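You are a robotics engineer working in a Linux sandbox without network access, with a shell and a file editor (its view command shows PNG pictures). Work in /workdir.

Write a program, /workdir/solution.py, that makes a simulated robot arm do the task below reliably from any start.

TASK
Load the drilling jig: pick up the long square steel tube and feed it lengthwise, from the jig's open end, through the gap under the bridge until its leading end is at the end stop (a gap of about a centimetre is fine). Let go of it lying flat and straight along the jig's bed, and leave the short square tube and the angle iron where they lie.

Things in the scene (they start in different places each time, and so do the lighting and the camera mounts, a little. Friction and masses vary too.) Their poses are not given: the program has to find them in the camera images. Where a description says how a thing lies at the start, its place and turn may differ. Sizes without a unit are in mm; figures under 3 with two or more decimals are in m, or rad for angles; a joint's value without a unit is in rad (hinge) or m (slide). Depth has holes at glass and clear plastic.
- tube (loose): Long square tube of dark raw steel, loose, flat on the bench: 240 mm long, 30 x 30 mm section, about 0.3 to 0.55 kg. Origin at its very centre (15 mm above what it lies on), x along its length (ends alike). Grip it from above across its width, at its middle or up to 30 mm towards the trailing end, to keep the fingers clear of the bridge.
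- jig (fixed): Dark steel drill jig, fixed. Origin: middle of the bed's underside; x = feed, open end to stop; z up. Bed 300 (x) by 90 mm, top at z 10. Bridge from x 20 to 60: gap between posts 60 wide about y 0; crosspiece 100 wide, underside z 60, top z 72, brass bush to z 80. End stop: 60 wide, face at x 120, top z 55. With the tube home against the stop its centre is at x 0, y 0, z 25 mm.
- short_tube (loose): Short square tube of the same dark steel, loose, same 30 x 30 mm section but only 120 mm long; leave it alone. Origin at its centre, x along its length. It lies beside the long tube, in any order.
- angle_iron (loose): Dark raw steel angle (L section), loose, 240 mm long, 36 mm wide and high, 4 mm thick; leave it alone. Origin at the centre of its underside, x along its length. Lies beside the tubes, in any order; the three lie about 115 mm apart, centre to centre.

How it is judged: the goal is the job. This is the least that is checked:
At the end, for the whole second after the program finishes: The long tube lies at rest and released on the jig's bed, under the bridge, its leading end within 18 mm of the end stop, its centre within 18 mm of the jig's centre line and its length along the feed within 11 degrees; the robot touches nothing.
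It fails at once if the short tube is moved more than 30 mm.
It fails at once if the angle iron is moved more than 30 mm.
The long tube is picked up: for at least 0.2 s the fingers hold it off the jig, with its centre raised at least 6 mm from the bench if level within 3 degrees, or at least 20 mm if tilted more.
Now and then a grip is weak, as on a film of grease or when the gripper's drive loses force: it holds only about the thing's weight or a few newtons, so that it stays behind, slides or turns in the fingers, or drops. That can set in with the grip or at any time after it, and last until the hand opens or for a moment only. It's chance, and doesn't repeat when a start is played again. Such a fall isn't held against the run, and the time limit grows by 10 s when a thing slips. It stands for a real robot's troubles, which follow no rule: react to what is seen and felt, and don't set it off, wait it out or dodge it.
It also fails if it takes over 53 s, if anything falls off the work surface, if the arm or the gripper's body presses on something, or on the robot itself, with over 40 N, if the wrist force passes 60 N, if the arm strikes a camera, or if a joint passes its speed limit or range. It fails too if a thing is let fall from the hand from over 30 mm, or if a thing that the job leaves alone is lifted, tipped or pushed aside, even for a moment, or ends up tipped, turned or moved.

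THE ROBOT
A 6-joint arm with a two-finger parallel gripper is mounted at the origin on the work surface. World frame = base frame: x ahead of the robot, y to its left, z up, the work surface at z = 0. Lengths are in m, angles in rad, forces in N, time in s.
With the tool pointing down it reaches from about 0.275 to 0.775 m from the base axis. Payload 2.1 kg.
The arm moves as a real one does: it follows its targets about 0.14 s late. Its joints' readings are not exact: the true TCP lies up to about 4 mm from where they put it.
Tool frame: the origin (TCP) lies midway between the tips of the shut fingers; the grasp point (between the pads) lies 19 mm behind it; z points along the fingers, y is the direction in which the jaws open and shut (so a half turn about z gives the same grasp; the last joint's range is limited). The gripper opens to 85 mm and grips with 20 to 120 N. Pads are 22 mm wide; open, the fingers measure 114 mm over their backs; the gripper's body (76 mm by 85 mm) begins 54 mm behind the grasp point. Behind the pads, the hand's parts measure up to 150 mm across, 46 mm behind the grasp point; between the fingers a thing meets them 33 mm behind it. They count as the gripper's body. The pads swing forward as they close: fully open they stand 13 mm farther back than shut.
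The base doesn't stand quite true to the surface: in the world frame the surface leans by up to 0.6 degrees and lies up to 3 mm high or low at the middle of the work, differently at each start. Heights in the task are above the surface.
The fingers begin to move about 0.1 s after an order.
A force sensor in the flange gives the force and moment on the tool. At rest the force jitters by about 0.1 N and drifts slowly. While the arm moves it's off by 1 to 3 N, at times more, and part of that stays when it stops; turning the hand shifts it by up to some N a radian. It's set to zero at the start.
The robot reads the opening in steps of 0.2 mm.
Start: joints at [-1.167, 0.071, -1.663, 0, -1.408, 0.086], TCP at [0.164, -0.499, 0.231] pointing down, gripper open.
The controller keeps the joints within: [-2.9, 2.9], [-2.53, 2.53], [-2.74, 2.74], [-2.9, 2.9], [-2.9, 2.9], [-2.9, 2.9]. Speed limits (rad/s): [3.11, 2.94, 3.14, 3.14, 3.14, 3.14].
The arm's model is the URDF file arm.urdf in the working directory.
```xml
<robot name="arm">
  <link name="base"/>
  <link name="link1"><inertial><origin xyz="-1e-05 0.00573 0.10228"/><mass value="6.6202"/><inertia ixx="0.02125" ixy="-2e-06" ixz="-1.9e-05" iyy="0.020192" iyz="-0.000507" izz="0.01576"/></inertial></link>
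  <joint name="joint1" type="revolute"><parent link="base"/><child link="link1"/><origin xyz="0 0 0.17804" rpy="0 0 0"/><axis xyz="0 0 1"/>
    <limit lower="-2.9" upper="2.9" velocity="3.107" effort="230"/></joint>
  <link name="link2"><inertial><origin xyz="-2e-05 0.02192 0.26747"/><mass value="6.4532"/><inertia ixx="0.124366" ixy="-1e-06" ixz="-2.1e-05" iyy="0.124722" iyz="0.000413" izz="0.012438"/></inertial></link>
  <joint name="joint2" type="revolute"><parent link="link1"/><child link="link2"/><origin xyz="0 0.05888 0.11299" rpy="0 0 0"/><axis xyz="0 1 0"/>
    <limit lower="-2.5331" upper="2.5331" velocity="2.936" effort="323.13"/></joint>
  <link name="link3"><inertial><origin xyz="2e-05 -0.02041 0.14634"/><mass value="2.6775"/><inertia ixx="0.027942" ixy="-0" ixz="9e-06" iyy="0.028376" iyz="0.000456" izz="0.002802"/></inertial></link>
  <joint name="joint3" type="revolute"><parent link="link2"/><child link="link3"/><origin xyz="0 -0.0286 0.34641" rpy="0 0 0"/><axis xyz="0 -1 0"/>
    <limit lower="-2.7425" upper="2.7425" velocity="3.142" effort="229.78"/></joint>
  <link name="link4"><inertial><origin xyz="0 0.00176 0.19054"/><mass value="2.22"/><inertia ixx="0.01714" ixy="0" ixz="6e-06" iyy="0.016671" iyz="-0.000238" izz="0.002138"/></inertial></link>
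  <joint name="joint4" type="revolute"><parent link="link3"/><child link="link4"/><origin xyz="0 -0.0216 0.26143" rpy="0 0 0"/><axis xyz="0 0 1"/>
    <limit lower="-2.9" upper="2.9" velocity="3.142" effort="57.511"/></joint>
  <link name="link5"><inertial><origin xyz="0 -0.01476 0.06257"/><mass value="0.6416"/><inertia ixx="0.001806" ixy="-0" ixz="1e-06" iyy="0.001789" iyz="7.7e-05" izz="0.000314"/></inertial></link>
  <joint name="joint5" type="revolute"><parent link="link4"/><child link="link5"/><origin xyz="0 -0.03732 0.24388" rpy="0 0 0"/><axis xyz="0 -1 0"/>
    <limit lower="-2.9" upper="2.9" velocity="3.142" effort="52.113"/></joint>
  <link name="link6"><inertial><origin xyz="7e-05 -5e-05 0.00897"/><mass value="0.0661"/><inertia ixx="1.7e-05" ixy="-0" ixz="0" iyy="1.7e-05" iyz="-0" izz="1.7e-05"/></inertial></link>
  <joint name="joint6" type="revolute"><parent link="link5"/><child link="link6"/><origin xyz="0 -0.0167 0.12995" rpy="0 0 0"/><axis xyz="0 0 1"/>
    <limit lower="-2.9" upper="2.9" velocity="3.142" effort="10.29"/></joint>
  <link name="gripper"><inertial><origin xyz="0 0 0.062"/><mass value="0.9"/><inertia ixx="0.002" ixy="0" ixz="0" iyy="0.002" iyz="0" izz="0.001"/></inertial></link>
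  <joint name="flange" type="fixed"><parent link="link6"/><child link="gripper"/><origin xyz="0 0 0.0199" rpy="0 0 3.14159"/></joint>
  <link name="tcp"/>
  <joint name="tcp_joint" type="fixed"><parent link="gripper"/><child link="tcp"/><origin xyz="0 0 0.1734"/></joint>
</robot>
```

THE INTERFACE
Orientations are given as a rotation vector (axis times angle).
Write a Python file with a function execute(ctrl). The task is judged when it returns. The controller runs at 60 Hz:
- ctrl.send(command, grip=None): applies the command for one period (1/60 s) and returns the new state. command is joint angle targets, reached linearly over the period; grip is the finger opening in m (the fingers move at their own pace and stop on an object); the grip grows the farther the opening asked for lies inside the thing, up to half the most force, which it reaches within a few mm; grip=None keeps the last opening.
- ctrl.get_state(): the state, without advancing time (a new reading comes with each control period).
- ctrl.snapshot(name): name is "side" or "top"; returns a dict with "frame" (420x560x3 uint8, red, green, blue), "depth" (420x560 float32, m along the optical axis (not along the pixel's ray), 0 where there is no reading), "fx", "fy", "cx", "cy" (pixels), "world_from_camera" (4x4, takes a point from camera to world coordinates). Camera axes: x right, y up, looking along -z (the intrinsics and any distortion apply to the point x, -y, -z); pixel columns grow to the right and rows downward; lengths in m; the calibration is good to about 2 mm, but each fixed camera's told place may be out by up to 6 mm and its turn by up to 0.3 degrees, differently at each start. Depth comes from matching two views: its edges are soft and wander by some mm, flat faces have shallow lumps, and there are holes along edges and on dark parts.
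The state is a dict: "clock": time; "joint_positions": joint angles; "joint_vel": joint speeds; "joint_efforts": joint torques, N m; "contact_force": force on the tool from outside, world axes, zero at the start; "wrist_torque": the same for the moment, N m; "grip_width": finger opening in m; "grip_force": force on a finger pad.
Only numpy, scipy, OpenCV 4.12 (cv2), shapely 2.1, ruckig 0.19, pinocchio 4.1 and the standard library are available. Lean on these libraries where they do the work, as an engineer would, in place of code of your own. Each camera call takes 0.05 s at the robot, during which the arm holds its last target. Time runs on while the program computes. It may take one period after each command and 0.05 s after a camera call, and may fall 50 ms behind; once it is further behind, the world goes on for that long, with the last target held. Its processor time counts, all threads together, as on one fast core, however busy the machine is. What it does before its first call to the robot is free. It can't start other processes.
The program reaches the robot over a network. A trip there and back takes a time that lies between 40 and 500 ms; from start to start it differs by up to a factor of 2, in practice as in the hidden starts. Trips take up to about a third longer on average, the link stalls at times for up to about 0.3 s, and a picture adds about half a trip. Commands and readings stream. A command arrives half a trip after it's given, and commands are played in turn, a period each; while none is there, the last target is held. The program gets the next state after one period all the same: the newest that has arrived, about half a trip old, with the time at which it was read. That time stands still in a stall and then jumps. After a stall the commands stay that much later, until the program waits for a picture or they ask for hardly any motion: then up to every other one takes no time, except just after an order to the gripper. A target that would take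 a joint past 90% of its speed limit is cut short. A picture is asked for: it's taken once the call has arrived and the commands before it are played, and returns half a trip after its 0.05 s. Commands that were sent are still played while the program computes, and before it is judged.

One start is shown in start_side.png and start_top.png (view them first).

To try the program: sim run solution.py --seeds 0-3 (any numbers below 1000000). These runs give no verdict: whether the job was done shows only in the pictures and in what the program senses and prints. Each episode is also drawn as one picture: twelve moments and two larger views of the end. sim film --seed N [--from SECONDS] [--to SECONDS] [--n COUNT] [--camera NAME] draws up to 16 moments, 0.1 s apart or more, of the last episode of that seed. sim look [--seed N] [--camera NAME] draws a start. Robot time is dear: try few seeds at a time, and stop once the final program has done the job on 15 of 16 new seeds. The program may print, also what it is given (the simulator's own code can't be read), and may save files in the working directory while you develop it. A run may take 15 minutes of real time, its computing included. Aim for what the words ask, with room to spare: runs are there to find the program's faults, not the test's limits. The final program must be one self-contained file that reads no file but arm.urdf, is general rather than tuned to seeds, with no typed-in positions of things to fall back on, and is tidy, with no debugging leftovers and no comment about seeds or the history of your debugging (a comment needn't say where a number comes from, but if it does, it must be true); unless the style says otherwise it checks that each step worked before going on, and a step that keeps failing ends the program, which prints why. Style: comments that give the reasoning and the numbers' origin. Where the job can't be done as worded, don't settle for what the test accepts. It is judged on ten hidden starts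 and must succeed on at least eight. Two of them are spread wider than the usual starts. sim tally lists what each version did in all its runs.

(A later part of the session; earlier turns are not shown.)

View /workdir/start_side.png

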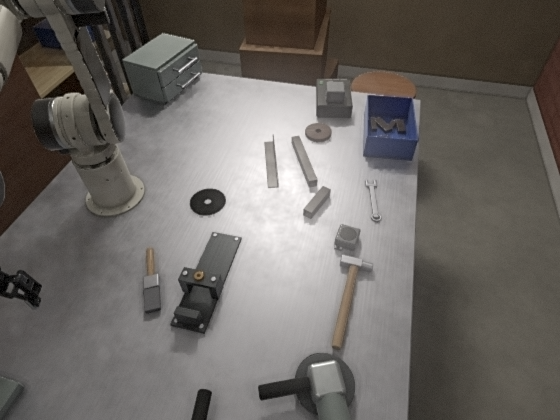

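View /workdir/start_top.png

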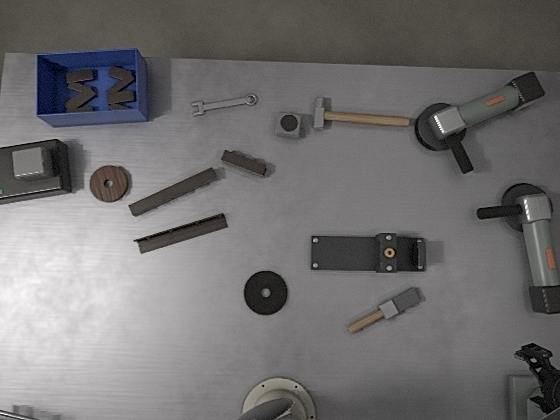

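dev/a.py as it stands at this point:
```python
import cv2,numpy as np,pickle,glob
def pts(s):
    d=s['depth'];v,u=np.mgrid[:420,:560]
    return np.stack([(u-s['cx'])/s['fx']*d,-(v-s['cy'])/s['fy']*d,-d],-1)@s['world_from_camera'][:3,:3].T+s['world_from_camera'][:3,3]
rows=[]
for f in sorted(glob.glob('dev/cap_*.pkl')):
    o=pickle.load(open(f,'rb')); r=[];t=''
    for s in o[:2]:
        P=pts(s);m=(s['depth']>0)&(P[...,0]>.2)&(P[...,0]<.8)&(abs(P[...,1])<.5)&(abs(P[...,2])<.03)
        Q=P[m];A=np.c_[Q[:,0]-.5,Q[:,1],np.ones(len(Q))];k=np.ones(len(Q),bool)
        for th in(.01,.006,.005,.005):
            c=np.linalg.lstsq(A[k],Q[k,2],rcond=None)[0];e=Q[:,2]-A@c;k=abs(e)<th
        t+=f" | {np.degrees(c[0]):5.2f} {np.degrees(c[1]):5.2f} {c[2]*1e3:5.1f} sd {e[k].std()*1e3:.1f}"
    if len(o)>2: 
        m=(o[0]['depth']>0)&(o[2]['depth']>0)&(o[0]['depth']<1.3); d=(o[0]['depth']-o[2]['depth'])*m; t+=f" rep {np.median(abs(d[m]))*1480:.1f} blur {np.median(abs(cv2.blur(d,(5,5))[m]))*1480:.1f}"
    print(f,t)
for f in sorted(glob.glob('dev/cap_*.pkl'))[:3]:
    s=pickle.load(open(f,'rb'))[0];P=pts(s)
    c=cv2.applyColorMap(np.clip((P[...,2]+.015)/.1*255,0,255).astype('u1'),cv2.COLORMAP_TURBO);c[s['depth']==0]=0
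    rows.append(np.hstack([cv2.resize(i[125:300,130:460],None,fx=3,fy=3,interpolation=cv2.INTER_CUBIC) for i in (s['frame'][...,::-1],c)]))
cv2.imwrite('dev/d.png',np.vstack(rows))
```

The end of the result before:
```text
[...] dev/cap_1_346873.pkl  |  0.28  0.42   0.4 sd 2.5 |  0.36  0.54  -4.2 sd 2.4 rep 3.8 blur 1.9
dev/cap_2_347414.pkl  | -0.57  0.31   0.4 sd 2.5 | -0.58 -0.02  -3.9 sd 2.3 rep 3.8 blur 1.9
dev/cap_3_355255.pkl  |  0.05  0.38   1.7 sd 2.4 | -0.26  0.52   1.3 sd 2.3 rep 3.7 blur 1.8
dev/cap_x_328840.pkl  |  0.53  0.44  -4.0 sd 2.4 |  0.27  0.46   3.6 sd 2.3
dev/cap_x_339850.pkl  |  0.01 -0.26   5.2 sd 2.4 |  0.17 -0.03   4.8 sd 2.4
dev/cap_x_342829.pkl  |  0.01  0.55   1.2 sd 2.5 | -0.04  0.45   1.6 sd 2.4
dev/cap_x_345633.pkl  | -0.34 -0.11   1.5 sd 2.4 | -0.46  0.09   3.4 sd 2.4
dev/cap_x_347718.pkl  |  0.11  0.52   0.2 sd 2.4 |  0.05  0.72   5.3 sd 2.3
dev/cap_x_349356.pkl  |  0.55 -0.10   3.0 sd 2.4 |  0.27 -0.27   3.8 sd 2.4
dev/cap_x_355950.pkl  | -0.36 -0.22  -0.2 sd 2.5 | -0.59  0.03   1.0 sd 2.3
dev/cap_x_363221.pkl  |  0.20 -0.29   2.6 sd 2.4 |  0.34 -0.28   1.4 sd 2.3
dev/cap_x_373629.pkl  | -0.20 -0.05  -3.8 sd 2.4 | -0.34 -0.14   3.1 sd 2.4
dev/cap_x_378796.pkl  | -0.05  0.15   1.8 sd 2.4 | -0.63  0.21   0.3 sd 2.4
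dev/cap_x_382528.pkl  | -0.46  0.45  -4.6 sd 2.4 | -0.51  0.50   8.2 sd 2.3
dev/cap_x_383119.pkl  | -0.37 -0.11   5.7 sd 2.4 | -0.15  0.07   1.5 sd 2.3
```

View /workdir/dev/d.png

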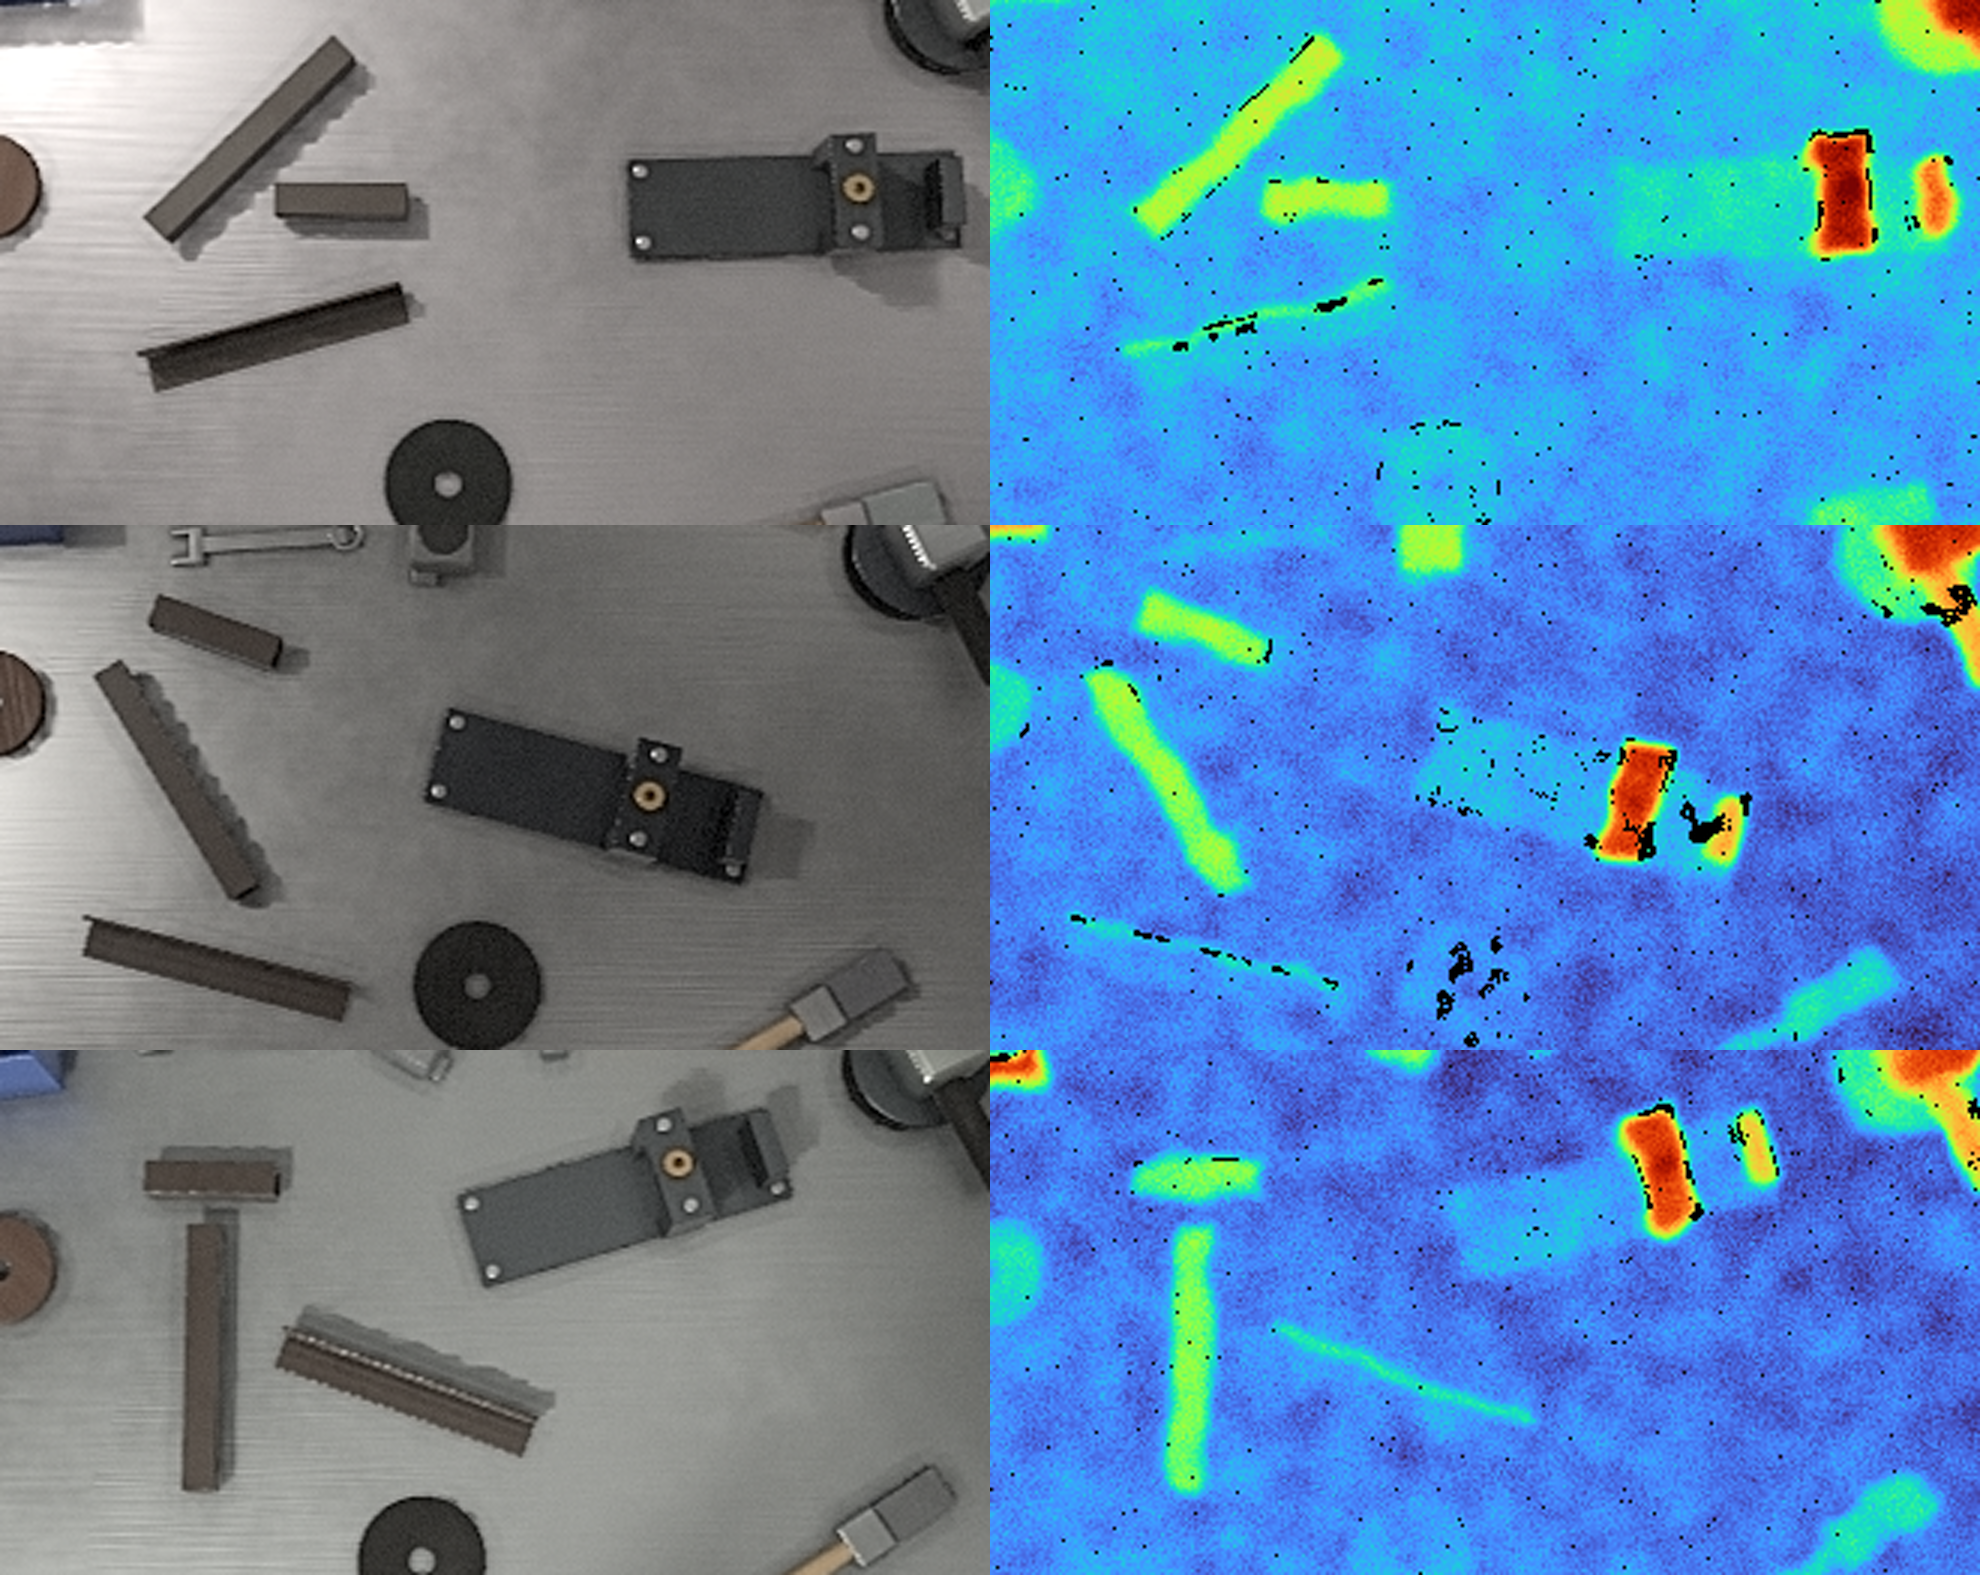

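```bash
cd /workdir; cat > dev/percep.py <<'E'
import cv2
import numpy as np
from scipy import ndimage
from scipy.optimize import differential_evolution
from scipy.spatial.transform import Rotation

cv2.setNumThreads(1)

# ---- Sizes from the task description (m) ----
TUBE_L, TUBE_W = 0.240, 0.030
BED_L, BED_W, BED_TOP = 0.300, 0.090, 0.010
BRIDGE_X0, BRIDGE_X1, BRIDGE_W, BRIDGE_TOP = 0.020, 0.060, 0.100, 0.072
STOP_X, STOP_W, STOP_TOP = 0.120, 0.060, 0.055
REACH = (0.275, 0.775)


class Failure(Exception):
    """A step went wrong in a way that trying again will not mend."""


# ======================================================================
# Geometry. A pose is (x, y, z, yaw, pitch); a frame is a 4x4 matrix.
# ======================================================================
def frame(pose):
    """The frame of a pose, or the frames of an (n, 5) array of poses."""
    pose = np.asarray(pose, float)
    T = np.zeros(pose.shape[:-1] + (4, 4))
    T[..., :3, :3] = Rotation.from_euler("ZY", pose[..., 3:]).as_matrix()
    T[..., :3, 3] = pose[..., :3]
    T[..., 3, 3] = 1
    return T


def pose_of(T):
    return np.r_[T[:3, 3], np.arctan2(T[1, 0], T[0, 0]), -np.arcsin(T[2, 0])]


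def shift(x=0.0, y=0.0, z=0.0, yaw=0.0):
    return frame([x, y, z, yaw, 0.0])


def apply(T, points):
    return points @ np.swapaxes(T[..., :3, :3], -1, -2) + T[..., None, :3, 3]


def wrap(angle):
    return (angle + np.pi) % (2 * np.pi) - np.pi


def lattice(xs, ys, z):
    return np.array([(x, y, z) for x in xs for y in ys])


def plane_frame(plane):
    """Frame lying in the plane z = a (x - mid) + b y + c, with x and y kept at mid-reach."""
    a, b, c = plane
    mid = np.mean(REACH)
    tilt = np.eye(4)
    tilt[:3, :3] = Rotation.from_rotvec([b, -a, 0]).as_matrix()
    return shift(mid, 0, c) @ tilt @ shift(-mid)


# ======================================================================
# Vision
# ======================================================================
class View:
    """One picture, placed in the bench frame (z = 0 on the bench)."""

    def __init__(self, shot, bench_from_told=np.eye(4)):
        self.shot = shot
        self.holes = shot["depth"] <= 0
        nearest = ndimage.distance_transform_edt(self.holes, return_distances=False, return_indices=True)
        self.depth = cv2.GaussianBlur(shot["depth"][tuple(nearest)], (0, 0), 0.7)
        # The square root evens out edge strength between dark and bright parts.
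        self.colour = cv2.GaussianBlur(np.sqrt(shot["frame"].astype(np.float32)), (0, 0), 0.6)
        self.place(bench_from_told)

    def place(self, bench_from_told):
        self.bench_from_told = bench_from_told
        self.camera = bench_from_told @ self.shot["world_from_camera"]
        self.inverse = np.linalg.inv(self.camera)

    def cloud(self):
        s, d = self.shot, self.depth
        v, u = np.indices(d.shape)
        rays = np.stack([(u - s["cx"]) / s["fx"], (s["cy"] - v) / s["fy"], -np.ones(d.shape)], -1)
        return apply(self.camera, rays * d[..., None])

    def sample(self, image, points):
        """Image values at an (n, m, 3) array of points, and the points' own depths."""
        p, s = apply(self.inverse, points), self.shot
        depth = -p[..., 2]
        u = (s["cx"] + s["fx"] * p[..., 0] / depth).astype(np.float32)
        v = (s["cy"] - s["fy"] * p[..., 1] / depth).astype(np.float32)
        return cv2.remap(image, u, v, cv2.INTER_LINEAR, borderMode=cv2.BORDER_REPLICATE), depth

    def beyond(self, points):
        """How far behind each point the camera sees a surface; negative where it is hidden."""
        seen, own = self.sample(self.depth, points)
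        return seen - own

    def bench_plane(self):
        """Coefficients for plane_frame, fitted within reach while dropping what lies on the bench."""
        p = self.cloud()[::2, ::2].reshape(-1, 3)
        radius = np.hypot(p[:, 0], p[:, 1])
        p = p[(radius > REACH[0]) & (radius < REACH[1]) & (p[:, 0] > 0.2) & (abs(p[:, 2]) < 0.04)]
        A = np.c_[p[:, 0] - np.mean(REACH), p[:, 1], np.ones(len(p))]
        plane = np.array([0, 0, np.median(p[:, 2])])
        for limit in (0.010, 0.006, 0.004, 0.004):
            keep = abs(p[:, 2] - A @ plane) < limit
            plane = np.linalg.lstsq(A[keep], p[keep, 2], rcond=None)[0]
        return plane


class Model:
    """Boxes (x0, x1, width, z0, z1), symmetric about y = 0, to be fitted to pictures."""

    def __init__(self, boxes):
        self.boxes = boxes
        faces, rims = [], []
        for x0, x1, width, _, top in boxes:
            # Depth edges are soft, so samples keep 4 mm inside a face and 8 mm outside it.
            xs = np.linspace(x0 + 0.004, x1 - 0.004, int((x1 - x0) / 0.010) + 1)
            ys = np.linspace(-1, 1, 3 + int(width / 0.04)) * (width / 2 - 0.004)
            faces.append(lattice(xs, ys, top))
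            rims.append(lattice(xs, (-width / 2 - 0.008, width / 2 + 0.008), top))
            rims.append(lattice((x0 - 0.008, x1 + 0.008), ys, top))
        self.face, self.rim = np.vstack(faces), np.vstack(rims)

    def depth_score(self, view, T):
        """Rewards top faces that are seen where they should be and end where they should.
        Hidden samples count neither way, so the hand or the bridge may cover part of a thing."""
        gap = view.beyond(apply(T, self.face))
        rim = view.beyond(apply(T, self.rim))
        match = np.exp(-0.5 * (gap / 0.005) ** 2) - np.clip((gap - 0.008) / 0.012, 0, 1)
        return (match.sum(-1) - np.exp(-0.5 * (rim / 0.005) ** 2).sum(-1)) / len(self.face)

    def agreement(self, views, pose):
        """Shares of the top faces that are confirmed, and that are seen to be empty."""
        gap = np.hstack([view.beyond(apply(frame([pose]), self.face)) for view in views])
        return np.mean(abs(gap) < 0.008), np.mean(gap > 0.018)

    def edges(self, view, pose):
        """The edges this camera can see, each as sample pairs just inside and outside it."""
        T = frame(pose)
        eye = apply(np.linalg.inv(T), view.camera[None, :3, 3])[0]
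        for x0, x1, width, bottom, top in self.boxes:
            corners = np.array([(x0, -width / 2), (x1, -width / 2), (x1, width / 2), (x0, width / 2)])
            for a, b in zip(corners, np.roll(corners, -1, 0)):
                length = np.linalg.norm(b - a)
                out = np.array([b[1] - a[1], a[0] - b[0], 0]) / length
                line = np.linspace(a, b, max(int(length / 0.008), 8) + 2)[1:-1]
                for z in (top, bottom) if out[:2] @ (eye[:2] - a) > 0 else (top,):
                    points = np.c_[line, np.full(len(line), z)]
                    points = points[view.beyond(apply(T[None], points))[0] > -0.025]
                    if len(points) >= 4:
                        yield points - 0.0015 * out, points + 0.0015 * out

    def fit_depth(self, views, pose, span):
        return maximise(lambda T: sum(self.depth_score(view, T) for view in views), pose, span)

    def fit_edges(self, views, pose, span=(0.007, 0.007, 0, 0.03, 0)):
        """Sharpens a depth fit on the colour edges, which do not wander as depth edges do."""
        sets = []
        for view in views:
            edges = list(self.edges(view, pose))
            if edges:
                counts = np.array([len(inner) for inner, _ in edges])
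                sets.append((view, np.vstack([e[0] for e in edges]), np.vstack([e[1] for e in edges]), counts))

        def score(T):
            total = np.zeros(len(T))
            for view, inner, outer, counts in sets:
                step = view.sample(view.colour, apply(T, outer))[0] - view.sample(view.colour, apply(T, inner))[0]
                # Summing along an edge before taking the size cancels noise and texture.
                mean = np.add.reduceat(step, np.cumsum(counts) - counts, axis=1) / counts[:, None]
                total += np.linalg.norm(mean, axis=2) @ np.sqrt(counts) + DEPTH_WEIGHT * self.depth_score(view, T)
            return total

        return maximise(score, pose, span)


DEPTH_WEIGHT = 20


def maximise(score, pose, span):
    """The best pose within +-span of a pose; the span's x and y lie along and across the thing."""
    span = np.asarray(span, float)
    free = span > 0
    turn = shift(yaw=pose[3])[:2, :2]

    def poses(x):
        step = np.zeros((x.shape[1], 5))
        step[:, free] = x.T
        step[:, :2] = step[:, :2] @ turn.T
        return pose + step

    best = differential_evolution(
        lambda x: -score(frame(poses(x))), np.c_[-span[free], span[free]], x0=np.zeros(free.sum()),
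        popsize=14, maxiter=25, tol=1e-4, polish=False, vectorized=True, updating="deferred", seed=0)
    return poses(best.x[:, None])[0]


TUBE = Model([(-TUBE_L / 2, TUBE_L / 2, TUBE_W, -TUBE_W / 2, TUBE_W / 2)])
JIG = Model([(-BED_L / 2, BED_L / 2, BED_W, 0, BED_TOP), (BRIDGE_X0, BRIDGE_X1, BRIDGE_W, 0.060, BRIDGE_TOP)])
STOP = Model([(STOP_X, STOP_X + 0.016, STOP_W, BED_TOP, STOP_TOP)])


def find_jig(top):
    """The bridge is an island of known size and height; bed and stop tell which way it faces."""
    cloud = top.cloud()
    labels, count = ndimage.label(abs(cloud[..., 2] - BRIDGE_TOP) < 0.014)
    found = []
    for index in np.flatnonzero(np.bincount(labels.ravel())[1:] > 200) + 1:
        centre, size, angle = cv2.minAreaRect(cloud[labels == index][:, :2].astype(np.float32))
        if not (0.075 < max(size) < 0.135 and min(size) < 0.07):
            continue
        yaw = np.radians(angle) + (np.pi / 2 if size[0] > size[1] else 0)
        for heading in (yaw, yaw + np.pi):
            guess = pose_of(shift(*centre, 0, heading) @ shift(-(BRIDGE_X0 + BRIDGE_X1) / 2))
            pose = maximise(lambda T: JIG.depth_score(top, T) + 0.3 * STOP.depth_score(top, T),
                            guess, (0.012, 0.015, 0, 0.2, 0))
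            found.append((JIG.agreement([top], pose)[0] + STOP.agreement([top], pose)[0], pose))
    score, pose = max(found, key=lambda f: f[0], default=(0, None))
    return JIG.fit_edges([top], pose) if score > 0.9 else None


def tube_candidates(top, jig):
    """Rough poses of ridges as long and as wide as the tube, best first."""
    cell = 0.004
    xs, ys = np.arange(0.05, 0.95, cell), np.arange(-0.75, 0.75, cell)
    grid = np.stack(np.meshgrid(xs, ys, [TUBE_W + 0.005], indexing="ij"), -1)[:, :, 0]
    height = top.sample(top.cloud()[..., 2].astype(np.float32), grid)[0]
    # +1 where something stands tube-high, -1 on bare bench or bed, 0 where the view is blocked.
    ridge = np.clip((height - 0.019) / 0.007, -1, 1) * (height < 0.065)
    span = np.arange(-36, 37) * cell
    dx, dy = np.meshgrid(span, span, indexing="ij")
    best, best_yaw = np.full(height.shape, -np.inf), np.zeros(height.shape)
    for yaw in np.radians(np.arange(0, 180, 4)):
        along, across = abs(dx * np.cos(yaw) + dy * np.sin(yaw)), abs(dy * np.cos(yaw) - dx * np.sin(yaw))
        inside = (along < TUBE_L / 2) & (across < TUBE_W / 2 - 0.002)
        around = (along < TUBE_L / 2 + 0.016) & (across < TUBE_W / 2 + 0.016) & \
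            ((along > TUBE_L / 2 + 0.004) | (across > TUBE_W / 2 + 0.004))
        score = cv2.filter2D(ridge, -1, (inside / inside.sum() - around / around.sum()).astype(np.float32))
        best_yaw[score > best] = yaw
        best = np.maximum(best, score)
    peaks = np.argwhere((best == ndimage.maximum_filter(best, 15)) & (best > 0.9))
    peaks = sorted(map(tuple, peaks), key=lambda p: -best[p])[:4]
    return [np.array([*grid[p][:2], TUBE_W / 2, best_yaw[p], 0]) for p in peaks]
E
cat > dev/b.py <<'E'
import sys,pickle,glob,time; sys.path.insert(0,'dev')
from percep import *
ims=[]
def draw(view,M,pose,im,k=3):
    for a,b in M.edges(view,pose):
        p=apply(view.inverse,apply(frame(pose),(a+b)/2));s=view.shot
        for x,y,z in p: cv2.circle(im,(int(round((s['cx']+s['fx']*x/-z+.5)*k-.5)),int(round((s['cy']-s['fy']*y/-z+.5)*k-.5))),1,(0,0,255),-1)
D=[]
for f in sorted(glob.glob('dev/cap_*.pkl')):
    o=pickle.load(open(f,'rb')); t0=time.process_time()
    V=[View(s) for s in o[:2]];pl=[v.bench_plane() for v in V]
    for v,p in zip(V,pl): v.place(np.linalg.inv(plane_frame(p)))
    top,side=V
    t1=time.process_time();jig=find_jig(top);t2=time.process_time()
    C=tube_candidates(top,jig);t3=time.process_time();R=[]
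    for c in C:
        p=TUBE.fit_depth([top],c+[0,0,.01,0,0],(.02,.01,.02,.08,.25));R.append((TUBE.depth_score(top,frame([p]))[0],p))
    print(f[8:-4],[(round(s,2),np.round(TUBE.agreement([top],p),2).tolist(),round(p[2]*1e3,1),round(np.degrees(p[4]),1)) for s,p in R])
    p=max(R,key=lambda r:r[0])[1].copy();p[2]=.015;p[4]=0
    tube=TUBE.fit_edges([top],p);t4=time.process_time()
    js0=JIG.fit_depth([side],jig,(.025,.025,0,.02,0));js=JIG.fit_edges([side],js0)
    ts0=TUBE.fit_depth([side],tube,(.025,.025,0,.02,0));ts=TUBE.fit_edges([side],ts0);t5=time.process_time()
    g=lambda d:np.round([d[0]*1e3,d[1]*1e3,np.degrees(d[3])],1)
    print('   edge-depth',g(tube-p),g(ts-ts0),g(js-js0),'side-top jig',g(js-jig),'tube',g(ts-tube),'dz',round((pl[1][2]-pl[0][2])*1e3,1),np.round(np.diff([t0,t1,t2,t3,t4,t5]),2))
    r=[]
    for v,j,t,c in((top,jig,tube,(slice(390,900),slice(400,1380))),(side,js,ts,(slice(390,1140),slice(500,1150)))):
        im=cv2.resize(v.shot['frame'][...,::-1],None,fx=3,fy=3,interpolation=cv2.INTER_CUBIC);draw(v,JIG,j,im);draw(v,TUBE,t,im);r.append(im[c])
    ims.append(r)
cv2.imwrite('dev/d.png',np.vstack([np.hstack([ims[i][0],ims[i+1][0]]) for i in(0,4,8,12)]))
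cv2.imwrite('dev/e.png',np.vstack([np.hstack([ims[i+k][1] for k in range(3)]) for i in(0,8)]))
E
OMP_NUM_THREADS=1 python3 dev/b.py | sed 's/np.float..//g'
```

View /workdir/dev/d.png

View /workdir/dev/e.png

```text
0_350150 [((0.8), [0.95, 0.0], (11.1), (0.9)), ((0.25), [0.4, 0.03], (26.9), (6.8)), ((0.28), [0.43, 0.01], (27.7), (2.7)), ((0.38), [0.48, 0.0], (27.0), (0.2))]
   edge-depth [ 0.  -1.3  0.3] [-2.1  5.1  0.1] [-0.1  2.1  0.1] side-top jig [ 4.   3.5 -0.5] tube [3.7 8.7 0. ] dz -18.6 [0.12 0.16 0.36 0.19 0.16]
1_346873 [((0.74), [0.93, 0.0], (12.2), (-0.3)), ((0.29), [0.37, 0.0], (20.0), (2.9)), ((0.1), [0.43, 0.2], (12.2), (7.4)), ((0.42), [0.65, 0.01], (45.0), (-10.2))]
   edge-depth [ 1.   0.3 -0.9] [-6.1  2.2 -1.5] [-0.6  5.3 -1.1] side-top jig [ 0.6  3.6 -0. ] tube [-3.1  3.2 -0.4] dz -4.6 [0.11 0.16 0.27 0.12 0.1 ]
2_347414 [((0.81), [0.96, 0.0], (11.3), (-0.4)), ((0.59), [0.89, 0.08], (11.2), (1.4)), ((0.37), [0.48, 0.0], (25.2), (0.9)), ((0.3), [0.41, 0.03], (21.7), (9.9))]
   edge-depth [ 1.8 -2.   0.6] [ 2.5  4.5 -0.2] [ 0.1 -0.6 -0. ] side-top jig [ 6.1 -9.8 -0.2] tube [ 7.  -9.6  0.4] dz -4.2 [0.11 0.16 0.37 0.2  0.16]
3_355255 [((0.77), [0.97, 0.0], (10.6), (0.2)), ((0.01), [0.32, 0.15], (13.2), (-10.6)), ((0.31), [0.4, 0.0], (26.0), (-1.0)), ((0.3), [0.35, 0.0], (22.8), (-0.1))]
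   edge-depth [-1.3 -3.  -0.6] [ 1.2  9.2 -0.8] [ 0.   0.9 -0.4] side-top jig [-5.   0.5  0. ] tube [-7.   0.3  0.3] dz -0.7 [0.11 0.16 0.37 0.2  0.16]
x_328840 [((0.72), [0.91, 0.0], (10.5), (-0.6)), ((0.32), [0.48, 0.01], (37.9), (1.2)), ((0.35), [0.45, 0.03], (36.8), (-0.5)), ((0.34), [0.63, 0.0], (44.8), (8.3))]
   edge-depth [ 0.2 -0.2  0.1] [-2.   4.6  1. ] [ 1.7 -1.9  0.6] side-top jig [-1.9  1.2 -0.5] tube [-0.5 -1.7  0.1] dz 7.5 [0.1  0.15 0.36 0.21 0.16]
x_339850 [((0.8), [0.95, 0.0], (10.4), (-1.1)), ((0.23), [0.29, 0.0], (25.5), (1.4)), ((0.2), [0.47, 0.04], (6.1), (-10.5)), ((0.28), [0.39, 0.0], (26.2), (1.9))]
   edge-depth [ 0.7  0.1 -1.1] [-1.4  4.8  0. ] [-1.6  3.7 -1.2] side-top jig [10.4 -5.2 -0.2] tube [11.4 -4.1  1.1] dz -0.2 [0.08 0.1  0.27 0.13 0.1 ]
x_342829 [((0.69), [0.84, 0.0], (10.5), (-0.1)), ((0.3), [0.41, 0.0], (26.3), (-0.7)), ((0.34), [0.49, 0.03], (30.2), (2.4)), ((0.4), [0.56, 0.0], (44.8), (10.3))]
   edge-depth [-4.4 -2.   0.5] [-6.7 -2.2 -1.1] [-1.4  5.2 -0.1] side-top jig [ 1.5 -4.1 -0.4] tube [ 4.8 -6.4  0. ] dz 0.4 [0.08 0.15 0.34 0.2  0.16]
x_345633 [((0.79), [0.93, 0.03], (12.8), (1.0)), ((0.3), [0.37, 0.03], (16.2), (5.4)), ((0.27), [0.36, 0.0], (12.6), (5.2)), ((0.33), [0.47, 0.0], (26.9), (-0.5))]
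   edge-depth [-1.9 -0.1  0.4] [-5.6  4.9 -0.2] [-5.8  3.4 -0.9] side-top jig [ 3.  -2.6  0.3] tube [-1.6 -5.2  0.9] dz 1.9 [0.09 0.15 0.34 0.2  0.17]
x_347718 [((0.69), [0.97, 0.0], (8.7), (0.8)), ((0.06), [0.35, 0.16], (10.8), (5.0)), ((0.34), [0.41, 0.0], (30.1), (-2.9)), ((0.33), [0.45, 0.0], (24.4), (1.4))]
   edge-depth [-0.1 -1.6  0.9] [ 1.1  7.  -0.3] [2.6 2.2 0.8] side-top jig [ 3.4 -2.7  0.2] tube [-1.2 -6.8  0.8] dz 5.2 [0.1  0.16 0.37 0.21 0.16]
x_349356 [((0.74), [0.93, 0.0], (9.5), (0.4)), ((0.32), [0.43, 0.01], (29.4), (3.1)), ((0.36), [0.47, 0.03], (32.2), (5.3)), ((0.35), [0.49, 0.0], (26.7), (5.0))]
   edge-depth [ 1.6 -4.  -1.2] [ 0.8 -1.3  0.2] [-2.5  3.8 -0.2] side-top jig [-4.  -5.4  0.4] tube [-6.7 -3.6 -0. ] dz 0.6 [0.1  0.16 0.33 0.12 0.09]
x_355950 [((0.81), [0.95, 0.0], (10.9), (0.5)), ((0.43), [0.65, 0.0], (45.0), (-3.6)), ((0.08), [0.29, 0.13], (16.7), (-10.6)), ((0.41), [0.59, 0.0], (31.0), (1.1))]
   edge-depth [ 5.3 -2.3 -1.3] [2.4 5.  1.6] [0.2 2.5 0.6] side-top jig [-7.6 -0.3  0.5] tube [-8.4 -7.3  1.3] dz 1.3 [0.08 0.1  0.27 0.12 0.11]
x_363221 [((0.8), [0.99, 0.0], (11.1), (0.1)), ((0.29), [0.41, 0.01], (24.7), (-7.7)), ((0.26), [0.35, 0.0], (16.9), (2.6)), ((0.36), [0.48, 0.01], (25.8), (0.1))]
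   edge-depth [ 0.2 -2.4 -0.3] [ 3.2  4.7 -0.1] [ 0.6  4.2 -0. ] side-top jig [  3.4 -11.1  -0.3] tube [  3.8 -16.1   0.6] dz -0.9 [0.11 0.16 0.33 0.13 0.1 ]
x_373629 [((0.82), [0.99, 0.0], (11.9), (-0.5)), ((0.37), [0.48, 0.0], (25.0), (-0.4)), ((0.34), [0.45, 0.01], (24.4), (-2.5)), ((0.04), [0.35, 0.2], (8.8), (7.0))]
   edge-depth [ 0.4 -2.7  1.2] [-3.   6.  -0.8] [ 1.9  1.2 -0.5] side-top jig [-2.3 -5.6 -0. ] tube [-2.2 -8.4  0. ] dz 6.8 [0.06 0.12 0.28 0.11 0.09]
x_378796 [((0.74), [0.93, 0.0], (9.7), (-1.6)), ((0.26), [0.4, 0.05], (18.3), (11.8)), ((0.28), [0.39, 0.0], (7.1), (9.7)), ((0.25), [0.35, 0.0], (22.6), (-0.4))]
   edge-depth [-3.1  1.7 -0.2] [-3.7  8.6  1. ] [ 0.  -0.9  0.2] side-top jig [-8.2 -1.   0. ] tube [-10.9   0.4   0. ] dz -2.0 [0.05 0.1  0.26 0.12 0.1 ]
x_382528 [((0.77), [0.95, 0.0], (11.4), (-0.5)), ((0.26), [0.37, 0.01], (22.3), (5.4)), ((0.27), [0.39, 0.0], (23.4), (-3.2)), ((0.38), [0.48, 0.01], (27.9), (-2.4))]
   edge-depth [-0.   0.2  0.8] [-3.4  1.4 -1.2] [-0.3  1.4 -1.1] side-top jig [0.1 5.3 0.1] tube [-2.6  2.  -0.1] dz 12.8 [0.09 0.13 0.26 0.12 0.09]
x_383119 [((0.77), [0.92, 0.0], (10.5), (-0.1)), ((0.27), [0.32, 0.0], (27.9), (-1.7)), ((0.33), [0.44, 0.0], (23.8), (2.3)), ((0.29), [0.35, 0.0], (23.7), (3.5))]
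   edge-depth [-0.8 -3.2  0. ] [2.6 6.4 0.2] [-2.3 -0.1  0.8] side-top jig [ 4.6  5.6 -0.4] tube [9.3 5.4 0.3] dz -4.1 [0.11 0.16 0.25 0.12 0.1 ]
```

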